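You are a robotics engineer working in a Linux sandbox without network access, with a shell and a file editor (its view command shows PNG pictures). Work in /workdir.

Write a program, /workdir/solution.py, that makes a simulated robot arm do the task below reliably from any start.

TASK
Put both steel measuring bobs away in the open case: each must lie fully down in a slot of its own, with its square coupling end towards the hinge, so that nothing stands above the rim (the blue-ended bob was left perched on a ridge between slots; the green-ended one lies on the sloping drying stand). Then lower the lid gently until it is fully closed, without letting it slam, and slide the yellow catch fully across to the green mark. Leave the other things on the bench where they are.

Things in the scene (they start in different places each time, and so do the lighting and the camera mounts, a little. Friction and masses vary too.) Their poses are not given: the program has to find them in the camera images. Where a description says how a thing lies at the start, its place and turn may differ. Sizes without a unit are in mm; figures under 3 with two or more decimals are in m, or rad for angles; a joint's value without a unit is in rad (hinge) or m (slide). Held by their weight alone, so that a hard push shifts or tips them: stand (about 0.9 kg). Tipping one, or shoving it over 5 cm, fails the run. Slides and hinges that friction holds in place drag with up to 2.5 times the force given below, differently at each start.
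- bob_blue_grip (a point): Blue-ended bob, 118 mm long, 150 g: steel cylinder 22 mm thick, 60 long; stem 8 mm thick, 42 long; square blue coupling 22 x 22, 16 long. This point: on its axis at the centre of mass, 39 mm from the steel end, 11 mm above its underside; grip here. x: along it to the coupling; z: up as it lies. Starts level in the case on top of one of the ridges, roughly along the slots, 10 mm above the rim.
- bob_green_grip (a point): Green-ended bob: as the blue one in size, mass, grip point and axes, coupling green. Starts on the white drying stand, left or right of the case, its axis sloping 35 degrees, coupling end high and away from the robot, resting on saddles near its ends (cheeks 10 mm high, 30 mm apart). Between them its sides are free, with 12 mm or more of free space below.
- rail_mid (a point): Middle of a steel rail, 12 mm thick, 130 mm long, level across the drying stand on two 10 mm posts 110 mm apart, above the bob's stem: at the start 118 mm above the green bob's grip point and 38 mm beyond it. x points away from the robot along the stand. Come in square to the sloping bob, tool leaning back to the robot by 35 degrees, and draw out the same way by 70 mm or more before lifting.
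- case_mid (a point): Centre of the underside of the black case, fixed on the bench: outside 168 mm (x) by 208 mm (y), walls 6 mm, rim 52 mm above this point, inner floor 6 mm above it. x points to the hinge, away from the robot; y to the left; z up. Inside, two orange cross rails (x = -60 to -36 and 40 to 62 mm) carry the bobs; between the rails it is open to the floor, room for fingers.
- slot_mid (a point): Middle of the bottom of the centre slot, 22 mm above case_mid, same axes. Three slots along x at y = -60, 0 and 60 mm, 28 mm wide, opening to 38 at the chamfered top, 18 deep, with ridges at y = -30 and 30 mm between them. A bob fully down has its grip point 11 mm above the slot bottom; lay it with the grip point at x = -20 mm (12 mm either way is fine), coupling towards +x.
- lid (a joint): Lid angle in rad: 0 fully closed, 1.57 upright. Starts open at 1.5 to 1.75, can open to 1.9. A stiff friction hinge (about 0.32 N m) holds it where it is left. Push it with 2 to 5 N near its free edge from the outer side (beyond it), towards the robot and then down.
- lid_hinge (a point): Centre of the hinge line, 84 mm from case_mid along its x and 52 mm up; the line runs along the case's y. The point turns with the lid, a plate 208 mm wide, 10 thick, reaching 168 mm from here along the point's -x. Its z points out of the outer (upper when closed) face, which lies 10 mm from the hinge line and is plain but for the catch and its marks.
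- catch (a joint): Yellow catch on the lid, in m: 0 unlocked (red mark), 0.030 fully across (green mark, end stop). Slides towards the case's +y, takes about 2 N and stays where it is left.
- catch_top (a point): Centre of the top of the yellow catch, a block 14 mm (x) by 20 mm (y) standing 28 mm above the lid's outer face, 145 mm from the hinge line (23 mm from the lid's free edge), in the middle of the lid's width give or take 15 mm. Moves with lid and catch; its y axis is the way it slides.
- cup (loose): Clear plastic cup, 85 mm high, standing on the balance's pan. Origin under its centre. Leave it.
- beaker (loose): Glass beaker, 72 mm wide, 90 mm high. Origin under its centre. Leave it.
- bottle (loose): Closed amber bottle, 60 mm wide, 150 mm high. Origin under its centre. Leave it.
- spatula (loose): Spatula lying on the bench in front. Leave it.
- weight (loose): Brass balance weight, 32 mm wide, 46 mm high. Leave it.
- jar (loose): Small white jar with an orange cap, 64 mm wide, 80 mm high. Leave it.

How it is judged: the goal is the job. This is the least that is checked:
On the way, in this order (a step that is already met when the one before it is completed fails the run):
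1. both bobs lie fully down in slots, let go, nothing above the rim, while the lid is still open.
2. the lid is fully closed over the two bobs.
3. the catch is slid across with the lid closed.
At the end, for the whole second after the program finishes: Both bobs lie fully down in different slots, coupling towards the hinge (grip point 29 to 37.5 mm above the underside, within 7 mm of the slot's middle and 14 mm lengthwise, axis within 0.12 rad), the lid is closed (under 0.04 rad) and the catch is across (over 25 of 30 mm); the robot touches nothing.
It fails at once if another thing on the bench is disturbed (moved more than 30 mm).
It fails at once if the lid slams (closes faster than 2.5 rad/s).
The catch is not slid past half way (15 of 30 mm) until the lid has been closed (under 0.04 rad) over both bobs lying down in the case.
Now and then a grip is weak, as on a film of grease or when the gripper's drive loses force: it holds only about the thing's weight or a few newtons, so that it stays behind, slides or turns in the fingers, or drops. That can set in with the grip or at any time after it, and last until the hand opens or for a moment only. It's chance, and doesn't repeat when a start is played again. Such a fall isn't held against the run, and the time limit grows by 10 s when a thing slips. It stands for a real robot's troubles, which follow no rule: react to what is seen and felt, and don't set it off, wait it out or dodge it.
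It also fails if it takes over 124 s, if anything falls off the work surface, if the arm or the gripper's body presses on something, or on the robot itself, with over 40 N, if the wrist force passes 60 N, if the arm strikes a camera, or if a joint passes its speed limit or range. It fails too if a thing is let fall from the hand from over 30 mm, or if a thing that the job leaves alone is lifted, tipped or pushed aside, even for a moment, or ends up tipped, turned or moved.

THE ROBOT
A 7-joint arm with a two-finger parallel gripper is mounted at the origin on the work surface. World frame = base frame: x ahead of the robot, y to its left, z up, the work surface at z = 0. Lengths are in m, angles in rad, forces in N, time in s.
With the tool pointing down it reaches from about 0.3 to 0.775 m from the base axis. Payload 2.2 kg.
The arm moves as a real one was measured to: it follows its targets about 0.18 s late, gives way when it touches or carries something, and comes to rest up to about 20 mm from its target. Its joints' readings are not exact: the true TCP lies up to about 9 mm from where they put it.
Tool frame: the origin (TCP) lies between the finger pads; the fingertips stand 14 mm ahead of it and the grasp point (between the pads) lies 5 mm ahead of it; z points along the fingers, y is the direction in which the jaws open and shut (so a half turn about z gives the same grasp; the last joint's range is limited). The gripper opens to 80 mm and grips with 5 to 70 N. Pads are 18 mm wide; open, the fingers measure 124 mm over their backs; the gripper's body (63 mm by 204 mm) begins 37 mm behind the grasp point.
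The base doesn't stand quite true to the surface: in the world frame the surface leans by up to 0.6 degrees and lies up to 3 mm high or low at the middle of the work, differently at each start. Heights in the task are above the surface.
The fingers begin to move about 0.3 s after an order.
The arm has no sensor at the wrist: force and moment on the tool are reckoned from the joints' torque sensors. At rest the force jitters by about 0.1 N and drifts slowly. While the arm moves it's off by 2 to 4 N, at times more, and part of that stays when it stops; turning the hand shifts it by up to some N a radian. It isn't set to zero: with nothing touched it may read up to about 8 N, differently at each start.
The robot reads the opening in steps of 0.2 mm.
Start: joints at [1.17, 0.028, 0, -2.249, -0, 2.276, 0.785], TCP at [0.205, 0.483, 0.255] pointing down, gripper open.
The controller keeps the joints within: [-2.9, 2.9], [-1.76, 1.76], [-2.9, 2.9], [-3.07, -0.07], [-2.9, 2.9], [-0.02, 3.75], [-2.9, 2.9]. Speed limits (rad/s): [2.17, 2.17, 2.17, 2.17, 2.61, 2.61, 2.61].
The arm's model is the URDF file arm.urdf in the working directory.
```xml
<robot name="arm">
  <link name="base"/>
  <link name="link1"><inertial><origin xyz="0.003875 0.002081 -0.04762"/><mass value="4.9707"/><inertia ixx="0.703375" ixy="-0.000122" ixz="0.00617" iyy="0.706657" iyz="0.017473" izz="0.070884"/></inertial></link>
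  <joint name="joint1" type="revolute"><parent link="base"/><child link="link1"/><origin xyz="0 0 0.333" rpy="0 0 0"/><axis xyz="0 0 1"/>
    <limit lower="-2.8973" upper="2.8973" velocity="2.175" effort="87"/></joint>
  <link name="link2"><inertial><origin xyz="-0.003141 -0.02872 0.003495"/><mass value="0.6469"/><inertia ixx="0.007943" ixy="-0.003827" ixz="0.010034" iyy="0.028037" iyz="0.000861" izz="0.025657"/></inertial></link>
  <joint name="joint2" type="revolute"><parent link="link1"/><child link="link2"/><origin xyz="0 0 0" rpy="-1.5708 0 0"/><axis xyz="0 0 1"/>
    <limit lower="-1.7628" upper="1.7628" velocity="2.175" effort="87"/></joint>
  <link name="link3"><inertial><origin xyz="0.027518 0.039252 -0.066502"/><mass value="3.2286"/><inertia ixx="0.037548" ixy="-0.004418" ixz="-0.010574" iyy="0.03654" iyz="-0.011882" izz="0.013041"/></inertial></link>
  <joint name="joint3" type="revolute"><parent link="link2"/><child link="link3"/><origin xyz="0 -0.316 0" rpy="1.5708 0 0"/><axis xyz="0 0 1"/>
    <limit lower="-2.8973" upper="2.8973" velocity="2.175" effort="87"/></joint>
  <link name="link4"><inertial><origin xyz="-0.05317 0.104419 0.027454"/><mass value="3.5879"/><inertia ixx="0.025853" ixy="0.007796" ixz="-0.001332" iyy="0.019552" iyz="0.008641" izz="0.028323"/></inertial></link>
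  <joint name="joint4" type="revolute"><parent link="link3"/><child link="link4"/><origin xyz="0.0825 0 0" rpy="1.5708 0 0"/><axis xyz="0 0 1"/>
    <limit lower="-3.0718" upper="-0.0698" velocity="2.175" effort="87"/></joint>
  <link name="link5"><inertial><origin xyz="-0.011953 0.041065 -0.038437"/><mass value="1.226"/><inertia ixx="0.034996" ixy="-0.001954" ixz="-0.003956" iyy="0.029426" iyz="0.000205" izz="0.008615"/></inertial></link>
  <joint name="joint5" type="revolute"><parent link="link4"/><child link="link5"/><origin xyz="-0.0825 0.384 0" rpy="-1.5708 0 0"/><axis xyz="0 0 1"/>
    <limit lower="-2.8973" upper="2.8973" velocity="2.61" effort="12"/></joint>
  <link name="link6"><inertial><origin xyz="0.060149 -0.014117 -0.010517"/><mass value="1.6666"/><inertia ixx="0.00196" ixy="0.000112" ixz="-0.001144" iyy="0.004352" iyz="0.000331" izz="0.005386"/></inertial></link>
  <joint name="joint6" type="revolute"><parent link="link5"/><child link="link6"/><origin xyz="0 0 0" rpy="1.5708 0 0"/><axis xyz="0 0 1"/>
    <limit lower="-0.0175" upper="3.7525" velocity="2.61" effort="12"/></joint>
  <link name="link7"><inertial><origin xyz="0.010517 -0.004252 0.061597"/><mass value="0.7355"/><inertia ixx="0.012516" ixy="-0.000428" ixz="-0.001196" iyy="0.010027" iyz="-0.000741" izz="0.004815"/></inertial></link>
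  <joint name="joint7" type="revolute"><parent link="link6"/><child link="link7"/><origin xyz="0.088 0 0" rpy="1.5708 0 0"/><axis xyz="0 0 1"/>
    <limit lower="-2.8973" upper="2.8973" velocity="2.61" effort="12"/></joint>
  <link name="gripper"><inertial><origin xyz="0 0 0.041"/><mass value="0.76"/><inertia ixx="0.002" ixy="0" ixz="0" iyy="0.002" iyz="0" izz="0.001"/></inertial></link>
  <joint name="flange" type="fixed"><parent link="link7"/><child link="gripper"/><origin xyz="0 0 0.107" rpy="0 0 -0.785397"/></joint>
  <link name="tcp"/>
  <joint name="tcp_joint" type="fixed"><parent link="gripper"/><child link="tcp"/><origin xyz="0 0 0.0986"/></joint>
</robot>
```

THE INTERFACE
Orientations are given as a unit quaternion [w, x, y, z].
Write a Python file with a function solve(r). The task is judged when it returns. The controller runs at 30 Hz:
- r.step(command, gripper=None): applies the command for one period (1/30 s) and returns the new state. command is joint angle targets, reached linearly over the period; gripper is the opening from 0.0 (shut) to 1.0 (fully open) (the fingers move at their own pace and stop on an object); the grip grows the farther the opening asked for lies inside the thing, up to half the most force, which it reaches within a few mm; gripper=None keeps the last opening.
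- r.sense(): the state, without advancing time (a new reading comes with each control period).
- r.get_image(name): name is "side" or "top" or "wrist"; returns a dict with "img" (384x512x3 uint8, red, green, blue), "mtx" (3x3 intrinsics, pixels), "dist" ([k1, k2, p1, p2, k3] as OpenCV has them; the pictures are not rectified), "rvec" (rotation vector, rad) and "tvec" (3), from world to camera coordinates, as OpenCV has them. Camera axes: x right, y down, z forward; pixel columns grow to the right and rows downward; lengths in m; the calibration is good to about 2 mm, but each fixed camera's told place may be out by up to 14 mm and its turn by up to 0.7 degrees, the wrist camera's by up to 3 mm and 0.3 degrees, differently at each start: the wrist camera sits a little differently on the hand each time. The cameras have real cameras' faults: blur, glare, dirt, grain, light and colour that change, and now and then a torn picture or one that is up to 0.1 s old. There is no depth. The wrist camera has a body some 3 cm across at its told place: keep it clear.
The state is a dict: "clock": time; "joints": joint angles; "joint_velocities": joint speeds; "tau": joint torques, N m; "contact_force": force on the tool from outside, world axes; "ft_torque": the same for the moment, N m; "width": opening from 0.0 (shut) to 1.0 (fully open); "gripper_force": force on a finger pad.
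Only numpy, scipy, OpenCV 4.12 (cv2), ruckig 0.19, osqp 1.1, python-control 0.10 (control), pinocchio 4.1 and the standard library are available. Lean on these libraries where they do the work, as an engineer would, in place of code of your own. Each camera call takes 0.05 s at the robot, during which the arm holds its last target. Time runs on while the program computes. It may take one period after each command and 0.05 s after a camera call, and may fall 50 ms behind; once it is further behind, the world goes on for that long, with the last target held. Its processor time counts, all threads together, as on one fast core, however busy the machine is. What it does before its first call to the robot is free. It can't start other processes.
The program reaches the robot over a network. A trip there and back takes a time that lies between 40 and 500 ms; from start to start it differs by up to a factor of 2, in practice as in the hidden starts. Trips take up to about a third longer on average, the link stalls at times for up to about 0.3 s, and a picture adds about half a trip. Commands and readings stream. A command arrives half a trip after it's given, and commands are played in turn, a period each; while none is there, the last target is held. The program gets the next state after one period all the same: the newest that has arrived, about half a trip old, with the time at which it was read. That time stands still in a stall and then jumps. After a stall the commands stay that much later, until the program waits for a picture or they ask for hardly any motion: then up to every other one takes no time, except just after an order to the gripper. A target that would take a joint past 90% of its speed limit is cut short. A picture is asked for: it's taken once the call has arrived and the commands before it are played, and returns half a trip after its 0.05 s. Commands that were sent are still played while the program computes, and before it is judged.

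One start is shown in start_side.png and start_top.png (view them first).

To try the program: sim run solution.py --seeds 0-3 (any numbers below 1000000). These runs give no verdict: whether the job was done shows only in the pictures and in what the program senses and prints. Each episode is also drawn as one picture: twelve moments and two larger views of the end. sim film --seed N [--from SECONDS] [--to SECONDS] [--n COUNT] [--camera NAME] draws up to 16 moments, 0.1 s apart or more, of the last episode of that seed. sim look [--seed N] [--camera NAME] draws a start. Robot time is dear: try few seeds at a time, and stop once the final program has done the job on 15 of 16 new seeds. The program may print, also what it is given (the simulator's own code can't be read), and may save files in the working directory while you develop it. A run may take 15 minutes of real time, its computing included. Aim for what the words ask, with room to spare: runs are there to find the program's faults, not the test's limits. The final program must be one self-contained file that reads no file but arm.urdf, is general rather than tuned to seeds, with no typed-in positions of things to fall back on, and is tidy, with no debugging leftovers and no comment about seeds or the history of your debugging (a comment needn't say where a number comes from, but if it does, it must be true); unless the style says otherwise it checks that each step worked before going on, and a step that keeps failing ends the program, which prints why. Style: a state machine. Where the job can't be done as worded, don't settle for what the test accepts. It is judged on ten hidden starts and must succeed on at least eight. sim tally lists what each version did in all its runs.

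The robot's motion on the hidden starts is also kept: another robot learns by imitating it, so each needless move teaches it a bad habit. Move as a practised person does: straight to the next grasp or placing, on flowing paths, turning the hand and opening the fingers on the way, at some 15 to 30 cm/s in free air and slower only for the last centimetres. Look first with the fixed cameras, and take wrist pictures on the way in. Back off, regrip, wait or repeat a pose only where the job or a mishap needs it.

View /workdir/start_side.png

View /workdir/start_top.png

```bash
cd /workdir; ls -la; sim --help; sim run --help; sim look --help; sim film --help; nproc; python3 --version; python3 -c "import matplotlib"
```

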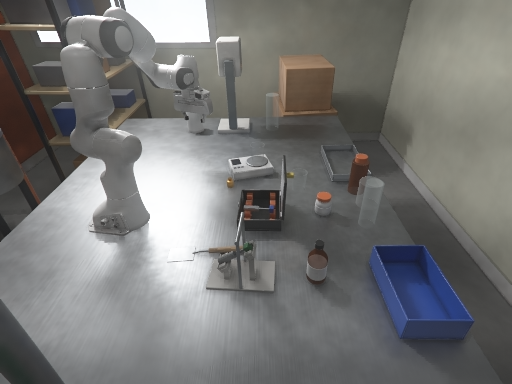

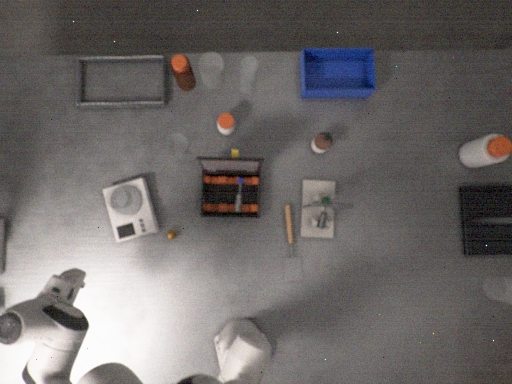

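```text
total 556
drwxr-xr-x  3 agent agent   4096 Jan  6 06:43 .
drwxr-xr-x 23 root  root    4096 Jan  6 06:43 ..
-rw-r--r--  1 agent agent   3571 Jan  1  1970 arm.urdf
drwxr-xr-x  2 agent agent   4096 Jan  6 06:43 pics
-rw-r--r--  1 agent agent 198474 Jan  1  1970 start_side.png
-rw-r--r--  1 agent agent 349660 Jan  1  1970 start_top.png
usage: sim [-h] {run,look,film,tally} ...

positional arguments:
  {run,look,film,tally}

options:
  -h, --help            show this help message and exit
usage: sim run [-h] [--seeds SEEDS] [--film] program

positional arguments:
  program

options:
  -h, --help     show this help message and exit
  --seeds SEEDS
  --film
usage: sim look [-h] [--seed SEED] [--camera CAMERA]

options:
  -h, --help       show this help message and exit
  --seed SEED
  --camera CAMERA
usage: sim film [-h] [--seed SEED] [--from START] [--to STOP] [--n N]
                [--camera CAMERA]

options:
  -h, --help       show this help message and exit
  --seed SEED
  --from START
  --to STOP
  --n N
  --camera CAMERA
4
Python 3.13.15
```

```bash
cd /workdir; mkdir -p d; cat > grab.py <<'E'
import numpy as np, pickle, time, os, cv2
def solve(r):
    s=r.sense(); print(s)
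    out={}
    for n in ("top","side","wrist"):
        t=r.sense()['clock']
        im=r.get_image(n); out[n]=im
        R=cv2.Rodrigues(np.array(im['rvec']))[0]
        print(n,im.keys(),im['mtx'],im['dist'],-R.T@np.array(im['tvec']),R, r.sense()['clock']-t)
    out['s']=r.sense()
    k=len([f for f in os.listdir('d') if f.startswith('g')])
    pickle.dump(out,open(f'd/g{k}.pkl','wb'))
E
sim run grab.py --seeds 0-1; ls d pics; sim look --seed 1 --camera wrist; sim tally
```

```text
seed 0: ran (2.7 s)
  peaks (forces smoothed over 0.04 s; joint_speed as a share of its limit): {'wrist_N': 0.05, 'joint_speed': 0.0}
  printed:
    {'clock': 0.0, 'joints': array([ 1.16989629e+00,  3.56432777e-02,  1.07250291e-04, -2.24828536e+00,
           -3.13922812e-07,  2.27623004e+00,  7.85407002e-01]), 'joint_velocities': array([-0.00122116, -0.00059556, -0.00103215, -0.00050352,  0.00075451,
            0.00189014,  0.00013272]), 'tau': array([  0.49359868, -32.45103123,   0.58167698,  21.87187071,
             0.64571845,   2.02006884,  -0.13196421]), 'contact_force': array([ 1.98878469,  2.58425546, -4.24964274]), 'ft_torque': array([ 0.32294853, -0.51028793, -0.16094628]), 'gripper_force': 0.0, 'width': 1.0001242236024843}
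    top dict_keys(['img', 'mtx', 'dist', 'rvec', 'tvec']) [[349.008   0.    247.98 ]
     [  0.    348.104 193.444]
     [  0.      0.      1.   ]] [-0.05142  0.05377 -0.00019  0.00067 -0.01749] [ 0.41450346 -0.03746191  1.2782156 ] [[-0.01302968 -0.9999065  -0.00415003]
     [-0.99495647  0.01337778 -0.09941151]
     [ 0.09945773  0.0028338  -0.99503775]] 0.3083
    side dict_keys(['img', 'mtx', 'dist', 'rvec', 'tvec']) [[302.16   0.   261.26]
     [  0.   302.16 190.7 ]
     [  0.     0.     1.  ]] [0.0532 0.     0.     0.     0.    ] [ 0.5416769  -0.98397516  0.76209538] [[ 0.99977063  0.02130632  0.00217235]
     [ 0.01348651 -0.5475309  -0.83667677]
     [-0.01663708  0.83651417 -0.54769267]] 0.4917
    wrist dict_keys(['img', 'mtx', 'dist', 'rvec', 'tvec']) [[388.    0.  248.3]
     [  0.  388.  175.1]
     [  0.    0.    1. ]] [ 0.16 -0.22  0.    0.    0.  ] [0.23174939 0.55715838 0.32940029] [[ 9.20453474e-01 -3.90852034e-01 -3.00262745e-04]
     [-3.62722140e-01 -8.54493460e-01  3.71851552e-01]
     [-1.45595508e-01 -3.42163141e-01 -9.28292159e-01]] 0.41669999999999985
seed 1: ran (2.88 s)
  peaks (forces smoothed over 0.04 s; joint_speed as a share of its limit): {'wrist_N': 0.04, 'joint_speed': 0.0}
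  printed:
    {'clock': 0.0, 'joints': array([ 1.16990079e+00,  3.56492381e-02,  1.01024661e-04, -2.24828706e+00,
            1.09573139e-06,  2.27624403e+00,  7.85398343e-01]), 'joint_velocities': array([-0.001067  ,  0.00014735,  0.00116635,  0.00077482,  0.00073211,
            0.00111855,  0.00036699]), 'tau': array([  0.63578368, -31.1558405 ,   0.72768062,  23.16312975,
             0.42248688,   3.11495017,  -0.15390474]), 'contact_force': array([ 0.04275788, -3.34645776, -1.11964699]), 'ft_torque': array([-0.15938104,  0.04899343, -0.17786912]), 'gripper_force': 0.0, 'width': 1.0001242236024843}
    top dict_keys(['img', 'mtx', 'dist', 'rvec', 'tvec']) [[349.008   0.    247.98 ]
     [  0.    348.104 193.444]
     [  0.      0.      1.   ]] [-0.05142  0.05377 -0.00019  0.00067 -0.01749] [ 0.39668994 -0.01636565  1.29185581] [[-0.02019615 -0.99977609 -0.00631553]
     [-0.99472696  0.02072864 -0.10044204]
     [ 0.10055046  0.00425369 -0.99492287]] 0.3833
    side dict_keys(['img', 'mtx', 'dist', 'rvec', 'tvec']) [[302.16   0.   261.26]
     [  0.   302.16 190.7 ]
     [  0.     0.     1.  ]] [0.0532 0.     0.     0.     0.    ] [ 0.54744915 -0.96545381  0.78137747] [[ 0.99940554 -0.00134493 -0.03444948]
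     [-0.02911143 -0.56822089 -0.82236096]
     [-0.01846889  0.82287497 -0.56792225]] 0.4667
    wrist dict_keys(['img', 'mtx', 'dist', 'rvec', 'tvec']) [[388.    0.  248.3]
     [  0.  388.  175.1]
     [  0.    0.    1. ]] [ 0.16 -0.22  0.    0.    0.  ] [0.23175114 0.55715831 0.3293979 ] [[ 9.20453310e-01 -3.90852420e-01 -3.00308964e-04]
     [-3.62722936e-01 -8.54494380e-01  3.71848660e-01]
     [-1.45594561e-01 -3.42160401e-01 -9.28293318e-01]] 0.48329999999999995
2 run
d:
g0.pkl
g1.pkl

pics:
picture: /workdir/pics/look_1.png
version 1, grab.py: 2 runs, on seeds 0-1; peak wrist force 0 N, highest fall 0 mm, largest shift of a thing to be left alone 0 mm
The program as it stands hasn't run.
```

```bash
cd /workdir; for s in 2 3 4 5 6 7; do sim look --seed $s --camera top; done; python3 -c "
import cv2,numpy as np
print(cv2.imread('pics/look_2.png').shape)
import pickle
o=[]
for k in (0,1):
    g=pickle.load(open(f'd/g{k}.pkl','rb'))
    a=cv2.resize(g['top']['img'][110:280,110:380,::-1],None,fx=3,fy=3,interpolation=cv2.INTER_CUBIC)
    b=cv2.resize(g['side']['img'][130:300,130:400,::-1],None,fx=3,fy=3,interpolation=cv2.INTER_CUBIC)
    o.append(np.hstack([a,b]))
cv2.imwrite('pics/a.png',np.vstack(o))
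"
```

View /workdir/pics/a.png

View /workdir/pics/look_1.png

```text
picture: /workdir/pics/look_2.png
picture: /workdir/pics/look_3.png
picture: /workdir/pics/look_4.png
picture: /workdir/pics/look_5.png
picture: /workdir/pics/look_6.png
picture: /workdir/pics/look_7.png
(384, 512, 3)
```

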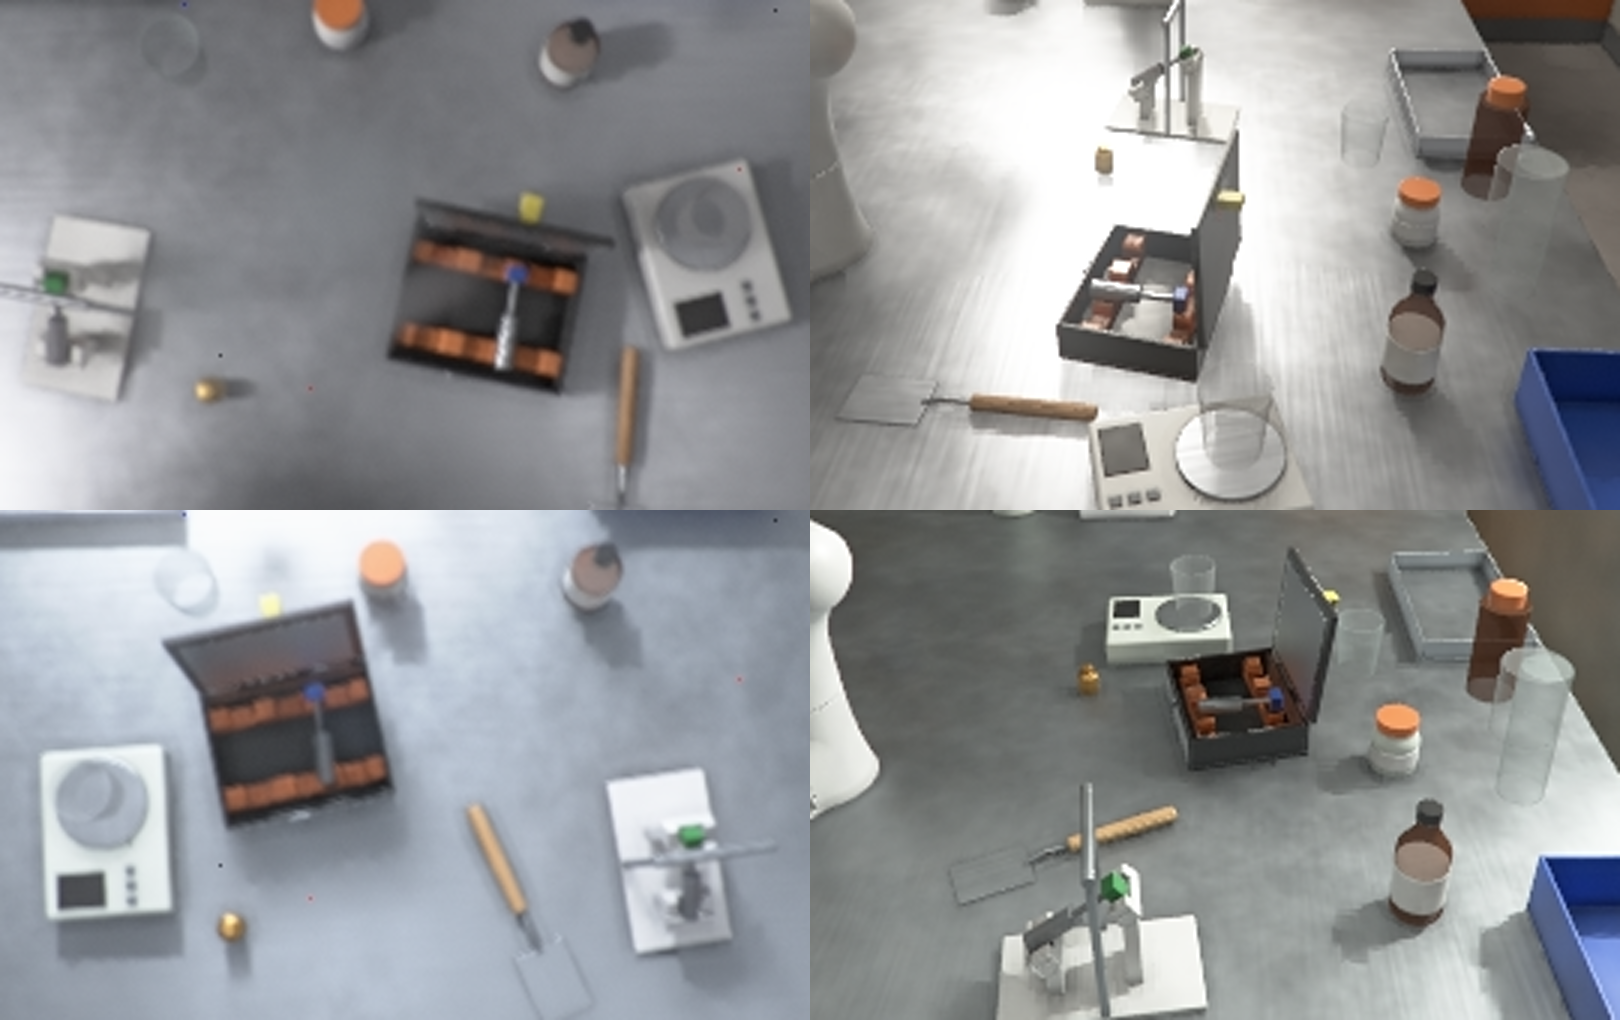

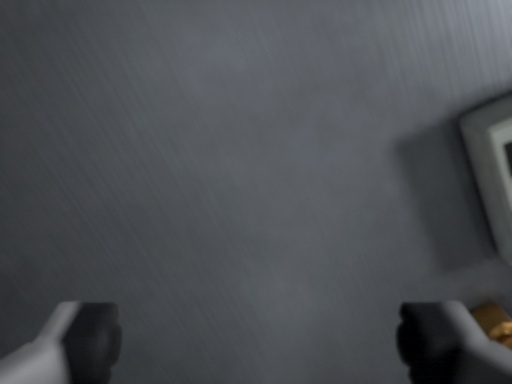

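```bash
cd /workdir; for s in 8 9 10 11 12 13; do sim look --seed $s --camera top >/dev/null; done; python3 -c "
import cv2,numpy as np
o=[cv2.resize(cv2.imread(f'pics/look_{s}.png')[90:290,80:400],None,fx=1.7,fy=1.7,interpolation=cv2.INTER_CUBIC) for s in range(2,14)]
cv2.imwrite('pics/a.png',np.vstack([np.hstack(o[i:i+3]) for i in range(0,12,3)]))
"
cat > k.py <<'E'
import pinocchio as pin, numpy as np, pickle, cv2
np.set_printoptions(precision=4,suppress=True)
m=pin.buildModelFromUrdf('arm.urdf'); d=m.createData()
for k in (0,1):
    g=pickle.load(open(f'd/g{k}.pkl','rb'))
    pin.framesForwardKinematics(m,d,g['s']['joints']); T=d.oMf[m.getFrameId('tcp')].homogeneous
    w=g['wrist']; C=np.eye(4); C[:3,:3]=cv2.Rodrigues(np.array(w['rvec']))[0]; C[:3,3]=np.ravel(w['tvec'])
    print(T); print(np.linalg.inv(T)@np.linalg.inv(C))
E
python3 k.py
```

View /workdir/pics/a.png

```text
[[ 0.3902  0.9207 -0.003   0.2046]
 [ 0.9207 -0.3902 -0.0071  0.483 ]
 [-0.0077 -0.     -1.      0.2508]
 [ 0.      0.      0.      1.    ]]
[[-0.0007 -0.9311 -0.3647  0.0783]
 [ 1.     -0.0006 -0.0005 -0.004 ]
 [ 0.0003 -0.3647  0.9311 -0.0792]
 [ 0.      0.      0.      1.    ]]
[[ 0.3901  0.9207 -0.003   0.2046]
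 [ 0.9207 -0.3902 -0.0071  0.483 ]
 [-0.0077 -0.     -1.      0.2508]
 [ 0.      0.      0.      1.    ]]
[[-0.0008 -0.9311 -0.3647  0.0783]
 [ 1.     -0.0006 -0.0006 -0.004 ]
 [ 0.0003 -0.3647  0.9311 -0.0792]
 [ 0.      0.      0.      1.    ]]
```

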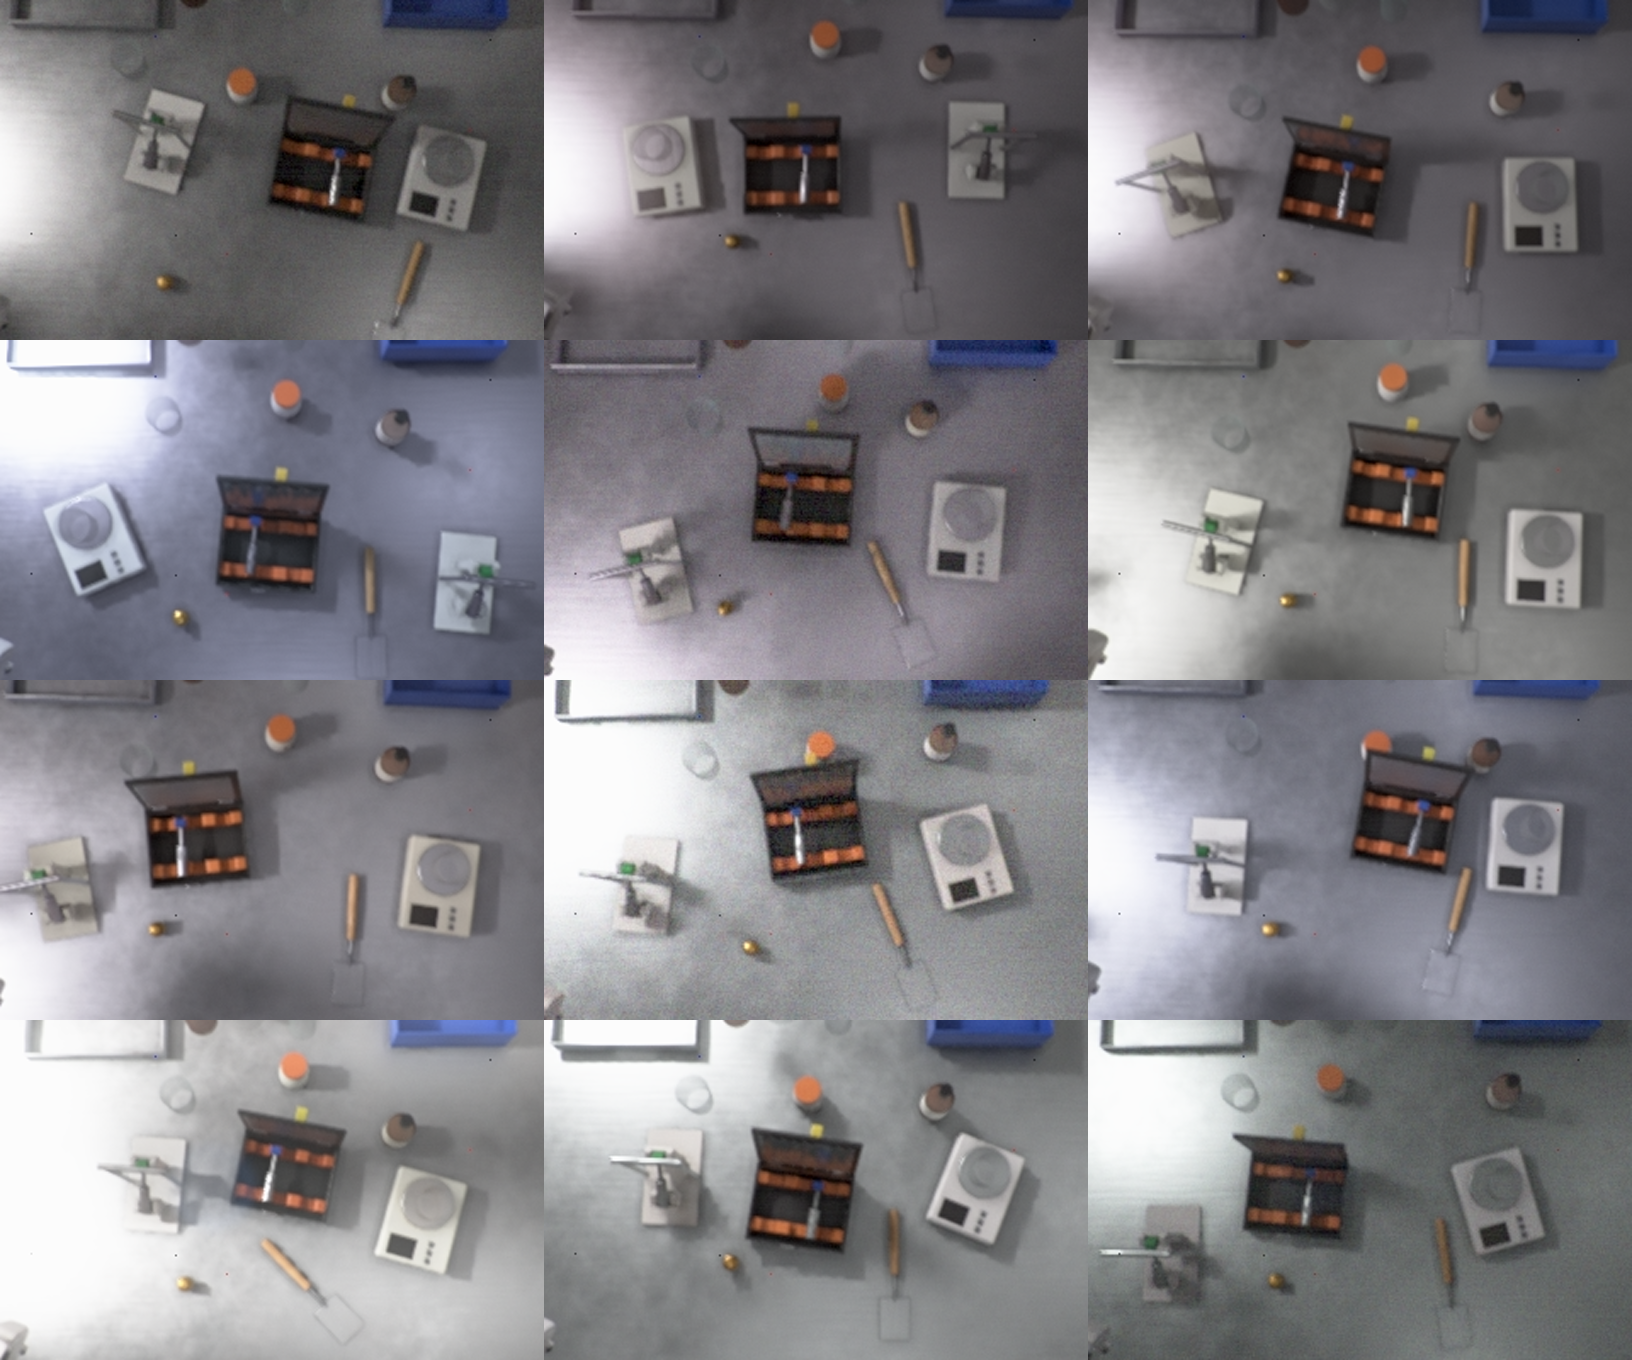

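```bash
cd /workdir; cat > grab.py <<'E'
import numpy as np, pickle, os
def solve(r):
    out={n:r.get_image(n) for n in ("top","side")}
    k=len([f for f in os.listdir('d') if f.startswith('g')])
    pickle.dump(out,open(f'd/g{k}.pkl','wb'))
E
sim run grab.py --seeds 2-15 | grep seed
cat > v0.py <<'E'
import numpy as np, cv2, pickle
class View:
    def __init__(s,im):
        s.img=im['img']; s.K=np.array(im['mtx'],float); s.d=np.array(im['dist'],float).ravel()
        s.R=cv2.Rodrigues(np.array(im['rvec'],float))[0]; s.t=np.array(im['tvec'],float).ravel(); s.c=-s.R.T@s.t
    def project(s,P):
        p=np.asarray(P)@s.R.T+s.t; x=p[...,0]/p[...,2]; y=p[...,1]/p[...,2]; r=x*x+y*y
        k1,k2,p1,p2,k3=s.d; f=1+r*(k1+r*(k2+r*k3))
        return np.stack([s.K[0,0]*(x*f+2*p1*x*y+p2*(r+2*x*x))+s.K[0,2], s.K[1,1]*(y*f+2*p2*x*y+p1*(r+2*y*y))+s.K[1,2]],-1)
    def ray(s,uv):
        n=cv2.undistortPoints(np.array(uv,float).reshape(1,1,2),s.K,s.d).ravel()
        d=s.R.T@np.r_[n,1]; return d/np.linalg.norm(d)
    def at(s,uv,z):
        d=s.ray(uv); return s.c+d*(z-s.c[2])/d[2]
def chroma(img,sig=0.7):
    f=cv2.GaussianBlur(img.astype(np.float32),(0,0),sig)
    m=np.median(f[::4,::4].reshape(-1,3),0); f=f*(m.mean()/m)
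    r,g,b=cv2.split(f); s=f.max(2)+25
    return dict(orange=np.minimum(r-g,r-b)/s, green=np.minimum(g-r,g-b)/s, blue=np.minimum(b-r,b-g)/s, yellow=(np.minimum(r,g)-b-abs(r-g))/s)
def find_case(v):
    res=0.003; xs=np.arange(0.2,0.85,res); ys=np.arange(-0.45,0.45,res)
    X,Y=np.meshgrid(xs,ys,indexing='ij'); uv=v.project(np.stack([X,Y,0*X+0.035],-1)).astype(np.float32)
    o=cv2.remap(np.clip(chroma(v.img)['orange'],0,0.3),uv[...,0],uv[...,1],cv2.INTER_LINEAR)
    g=np.arange(-42,43)*res; A,B=np.meshgrid(g,g,indexing='ij'); best=(-1,)
    for a in np.arange(-0.5,0.51,0.025):
        x=A*np.cos(a)+B*np.sin(a); y=-A*np.sin(a)+B*np.cos(a)
        t=((abs(y)<0.098)&((abs(x+0.048)<0.012)|(abs(x-0.051)<0.011))).astype(np.float32)
        m=cv2.matchTemplate(o,cv2.GaussianBlur(t,(0,0),1),cv2.TM_CCOEFF_NORMED); _,sc,_,(j,i)=cv2.minMaxLoc(m)
        if sc>best[0]: best=(sc,xs[i+42],ys[j+42],a)
    return best
if __name__=='__main__':
    np.set_printoptions(precision=3,suppress=True); ims=[]
    for k in range(16):
        g=pickle.load(open(f'd/g{k}.pkl','rb')); t=View(g['top']); s=View(g['side'])
        out=[]
        for v in (t,s):
            c=chroma(v.img)['green']; c=cv2.GaussianBlur(c,(0,0),1); _,sc,_,p=cv2.minMaxLoc(c); out.append((v,sc,p))
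        A=sum(np.eye(3)-np.outer(v.ray(p),v.ray(p)) for v,_,p in out); b=sum((np.eye(3)-np.outer(v.ray(p),v.ray(p)))@v.c for v,_,p in out)
        P=np.linalg.solve(A,b)
        print(k,np.array(find_case(t)),P,[(round(o[1],2),o[2]) for o in out])
        ims.append(np.hstack([cv2.resize(cv2.getRectSubPix(v.img,(80,90),(float(p[0]),p[1]+10.)),None,fx=2.6,fy=2.6,interpolation=cv2.INTER_CUBIC) for v,_,p in out]))
    cv2.imwrite('pics/a.png',np.vstack([np.hstack(ims[i:i+4]) for i in range(0,16,4)])[...,::-1])
E
python3 v0.py
```

View /workdir/pics/a.png

```text
seed 2: ran (2.09 s)
seed 3: ran (2.02 s)
seed 4: ran (2.53 s)
seed 5: ran (2.51 s)
seed 6: ran (2.12 s)
seed 7: ran (2.53 s)
seed 8: ran (2.4 s)
seed 9: ran (2.46 s)
seed 10: ran (2.05 s)
seed 11: ran (2.24 s)
seed 12: ran (2.28 s)
seed 13: ran (2.02 s)
seed 14: ran (2.47 s)
seed 15: ran (2.39 s)
0 [ 1.     0.566  0.129 -0.5  ] [0.491 0.362 0.135] [(0.25, (128, 204)), (0.12, (255, 147))]
1 [0.803 0.545 0.132 0.2  ] [ 0.43  -0.323  0.101] [(0.3, (340, 218)), (0.29, (231, 256))]
2 [0.75  0.512 0.069 0.025] [ 0.606 -0.33   0.133] [(0.17, (342, 165)), (0.2, (291, 251))]
3 [ 0.785  0.542 -0.111 -0.2  ] [0.641 0.227 0.139] [(0.2, (172, 160)), (0.13, (283, 157))]
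4 [ 0.719  0.5    0.081 -0.2  ] [ 0.025 -0.577  0.136] [(0.09, (420, 342)), (0.13, (40, 316))]
5 [ 0.765  0.452  0.006 -0.1  ] [ 0.398 -0.417  0.124] [(0.29, (365, 226)), (0.31, (222, 282))]
6 [ 0.787  0.554  0.021 -0.025] [ 0.259 -0.214  0.469] [(0.24, (133, 218)), (0.08, (0, 282))]
7 [ 1.     0.692  0.186 -0.425] [ 0.285 -0.208  0.349] [(0.27, (152, 199)), (0.1, (70, 326))]
8 [0.778 0.548 0.138 0.125] [0.596 0.472 0.009] [(0.21, (102, 204)), (0.08, (299, 161))]
9 [0.732 0.59  0.009 0.125] [0.511 0.376 0.136] [(0.29, (129, 201)), (0.11, (259, 146))]
10 [ 1.     0.596  0.171 -0.5  ] [0.5   0.302 0.152] [(0.24, (147, 190)), (0.04, (259, 153))]
11 [ 0.632  0.506  0.039 -0.15 ] [0.59  0.314 0.132] [(0.17, (147, 169)), (0.15, (274, 154))]
12 [ 0.816  0.545  0.156 -0.125] [0.435 0.429 0.136] [(0.2, (117, 220)), (0.13, (243, 146))]
13 [ 0.826  0.563 -0.009 -0.2  ] [0.607 0.16  0.561] [(0.14, (163, 174)), (0.12, (323, 64))]
14 [0.79  0.56  0.12  0.175] [ 0.477 -0.23   0.111] [(0.31, (309, 201)), (0.28, (247, 232))]
15 [ 0.77   0.479  0.006 -0.2  ] [0.56  0.23  0.124] [(0.2, (179, 178)), (0.11, (267, 164))]
```

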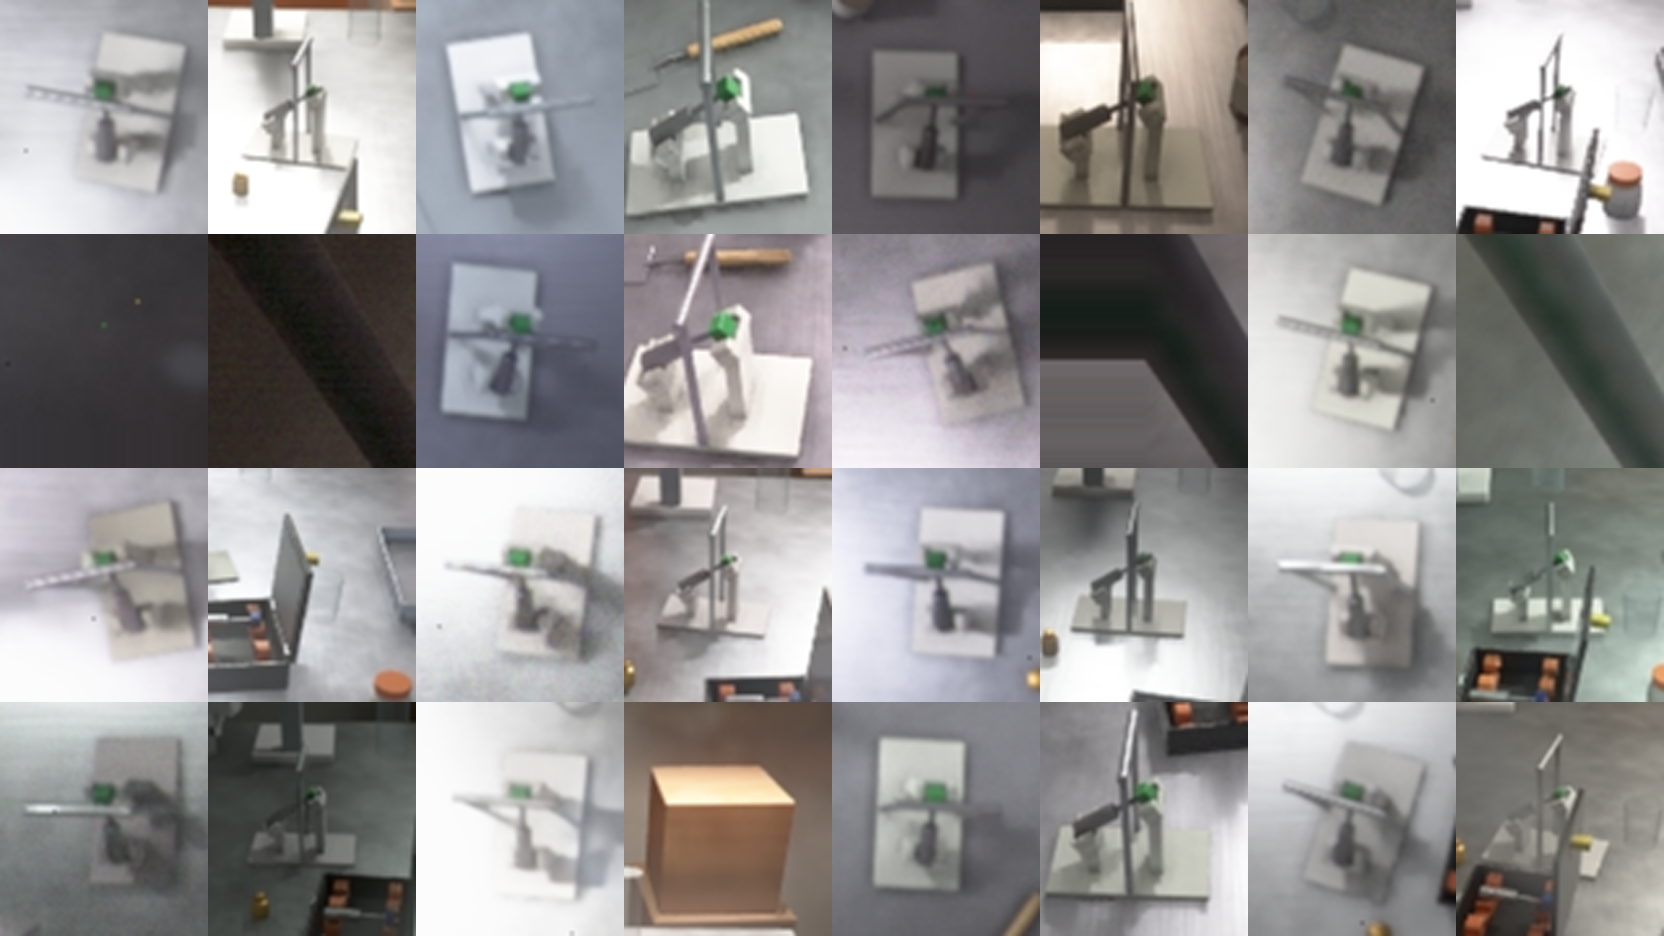

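```bash
cd /workdir; sed -i "s/m=cv2.matchTemplate(o,cv2.GaussianBlur(t,(0,0),1),cv2.TM_CCOEFF_NORMED)/t=cv2.GaussianBlur(t,(0,0),1); m=cv2.matchTemplate(o,t-t.mean(),cv2.TM_CCORR)/" v0.py
python3 v0.py
sed '/^if __name__/,$d' v0.py > probe.py
cat >> probe.py <<'E'
import pinocchio as pin, time
from scipy.spatial.transform import Rotation as Rot, Slerp
M=pin.buildModelFromUrdf('arm.urdf'); D=M.createData(); F=M.getFrameId('tcp')
def fk(q):
    pin.framesForwardKinematics(M,D,q); return D.oMf[F].homogeneous.copy()
def ik(p,R,q):
    q=q.copy()
    for _ in range(4):
        T=fk(q); e=np.r_[p-T[:3,3],pin.log3(R@T[:3,:3].T)]
        J=pin.computeFrameJacobian(M,D,q,F,pin.LOCAL_WORLD_ALIGNED); Ji=J.T@np.linalg.inv(J@J.T+1e-5*np.eye(6))
        n=np.zeros(7); n[2]=-0.02*q[2]
        q+=Ji@e+n-Ji@J@n
    return q
def tool(yaw,lean): return (Rot.from_euler('z',yaw)*Rot.from_euler('y',-lean)*Rot.from_euler('x',np.pi)).as_matrix()
def solve(r):
    L=[];I=[]
    top=r.get_image('top'); side=r.get_image('side'); t=View(top)
    _,cx,cy,ca=find_case(t)
    c=cv2.GaussianBlur(chroma(t.img)['green'],(0,0),1); c[:140]=0;c[270:]=0; G=t.at(cv2.minMaxLoc(c)[3],0.127)
    st={'q':np.array([1.17,0.028,0,-2.249,0,2.276,0.785])}
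    def step(g=None):
        s=r.step(st['q'],g); L.append((st['q'].copy(),s,g))
    def move(p,R,T,g=None):
        T0=fk(st['q']); sl=Slerp([0,1],Rot.from_matrix([T0[:3,:3],R])); n=int(T*30)
        for i in range(1,n+1):
            u=i/n; u=u**3*(10-15*u+6*u*u)
            st['q']=ik(T0[:3,3]+u*(p-T0[:3,3]),sl(u).as_matrix(),st['q']); step(g)
    def hold(T,g=None):
        for _ in range(int(T*30)): step(g)
    def pic():
        a=r.sense(); im=r.get_image('wrist'); I.append((im,a,r.sense(),len(L)))
    ex=np.array([np.cos(ca),np.sin(ca),0]); ey=np.array([-ex[1],ex[0],0]); ez=np.array([0,0,1.]); C=np.array([cx,cy,0])
    R=tool(ca,0.17)
    move(C-0.06*ex+0.24*ez,R,2.2); pic()
    move(C-0.04*ex+0.15*ez,R,1.0); pic(); hold(1); pic()
    p=C-0.03*ex+0.11*ez
    move(p,R,0.8,0.6); hold(1); pic()
    for d in (ey,ez,-ex):
        for k in range(3):
            p=p+0.003*d; move(p,R,0.2); hold(0.6)
        p=p-0.009*d; move(p,R,0.3); hold(0.7)
    hold(1,0.28); pic(); hold(1,0.0); pic()
    move(C-0.1*ex+0.26*ez,R,1.0,1.0)
    g=G-np.array([0.058,0,0.041]); n=np.array([-0.574,0,0.819]); R=tool(0,0.785)
    move(g+0.2*n,R,2.2); pic()
    move(g+0.12*n,R,1.0); pic(); hold(1); pic()
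    move(g+0.12*n+[0,0.06,0],tool(-0.3,0.785),1.0); hold(0.7); pic()
    move(g+0.12*n+[0,-0.06,0],tool(0.3,0.785),1.3); hold(0.7); pic()
    pickle.dump(dict(L=L,I=I,top=top,side=side,case=(cx,cy,ca),G=G),open(f'd/p{int(abs(t.t[0])*1e5)}.pkl','wb'))
    print(int(abs(t.t[0])*1e5))
E
sim run probe.py --seeds 0-1
```

```text
0 [182.866   0.47   -0.12   -0.225] [0.491 0.362 0.135] [(0.25, (128, 204)), (0.12, (255, 147))]
1 [184.444   0.545   0.132   0.2  ] [ 0.43  -0.323  0.101] [(0.3, (340, 218)), (0.29, (231, 256))]
2 [177.372   0.512   0.069   0.025] [ 0.606 -0.33   0.133] [(0.17, (342, 165)), (0.2, (291, 251))]
3 [186.844   0.542  -0.111  -0.2  ] [0.641 0.227 0.139] [(0.2, (172, 160)), (0.13, (283, 157))]
4 [176.219   0.5     0.081  -0.2  ] [ 0.025 -0.577  0.136] [(0.09, (420, 342)), (0.13, (40, 316))]
5 [185.089   0.452   0.006  -0.1  ] [ 0.398 -0.417  0.124] [(0.29, (365, 226)), (0.31, (222, 282))]
6 [195.238   0.554   0.021  -0.025] [ 0.259 -0.214  0.469] [(0.24, (133, 218)), (0.08, (0, 282))]
7 [186.764   0.575  -0.051  -0.125] [ 0.285 -0.208  0.349] [(0.27, (152, 199)), (0.1, (70, 326))]
8 [183.204   0.548   0.138   0.125] [0.596 0.472 0.009] [(0.21, (102, 204)), (0.08, (299, 161))]
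9 [185.866   0.59    0.009   0.125] [0.511 0.376 0.136] [(0.29, (129, 201)), (0.11, (259, 146))]
10 [190.017   0.563  -0.096  -0.15 ] [0.5   0.302 0.152] [(0.24, (147, 190)), (0.04, (259, 153))]
11 [166.067   0.506   0.039  -0.125] [0.59  0.314 0.132] [(0.17, (147, 169)), (0.15, (274, 154))]
12 [175.607   0.545   0.156  -0.125] [0.435 0.429 0.136] [(0.2, (117, 220)), (0.13, (243, 146))]
13 [167.945   0.563  -0.009  -0.2  ] [0.607 0.16  0.561] [(0.14, (163, 174)), (0.12, (323, 64))]
14 [182.221   0.56    0.12    0.175] [ 0.477 -0.23   0.111] [(0.31, (309, 201)), (0.28, (247, 232))]
15 [187.305   0.479   0.006  -0.2  ] [0.56  0.23  0.124] [(0.2, (179, 178)), (0.11, (267, 164))]
seed 0: ran (35.3 s)
  peaks (forces smoothed over 0.04 s; joint_speed as a share of its limit): {'wrist_N': 2.84, 'joint_speed': 0.64}
  printed:
    2675
seed 1: ran (35.67 s)
  peaks (forces smoothed over 0.04 s; joint_speed as a share of its limit): {'wrist_N': 1.54, 'joint_speed': 0.59}
  printed:
    19
seed 0 drawn, picture: /workdir/pics/film_18_0.png
seed 1 drawn, picture: /workdir/pics/film_18_1.png
2 run
```

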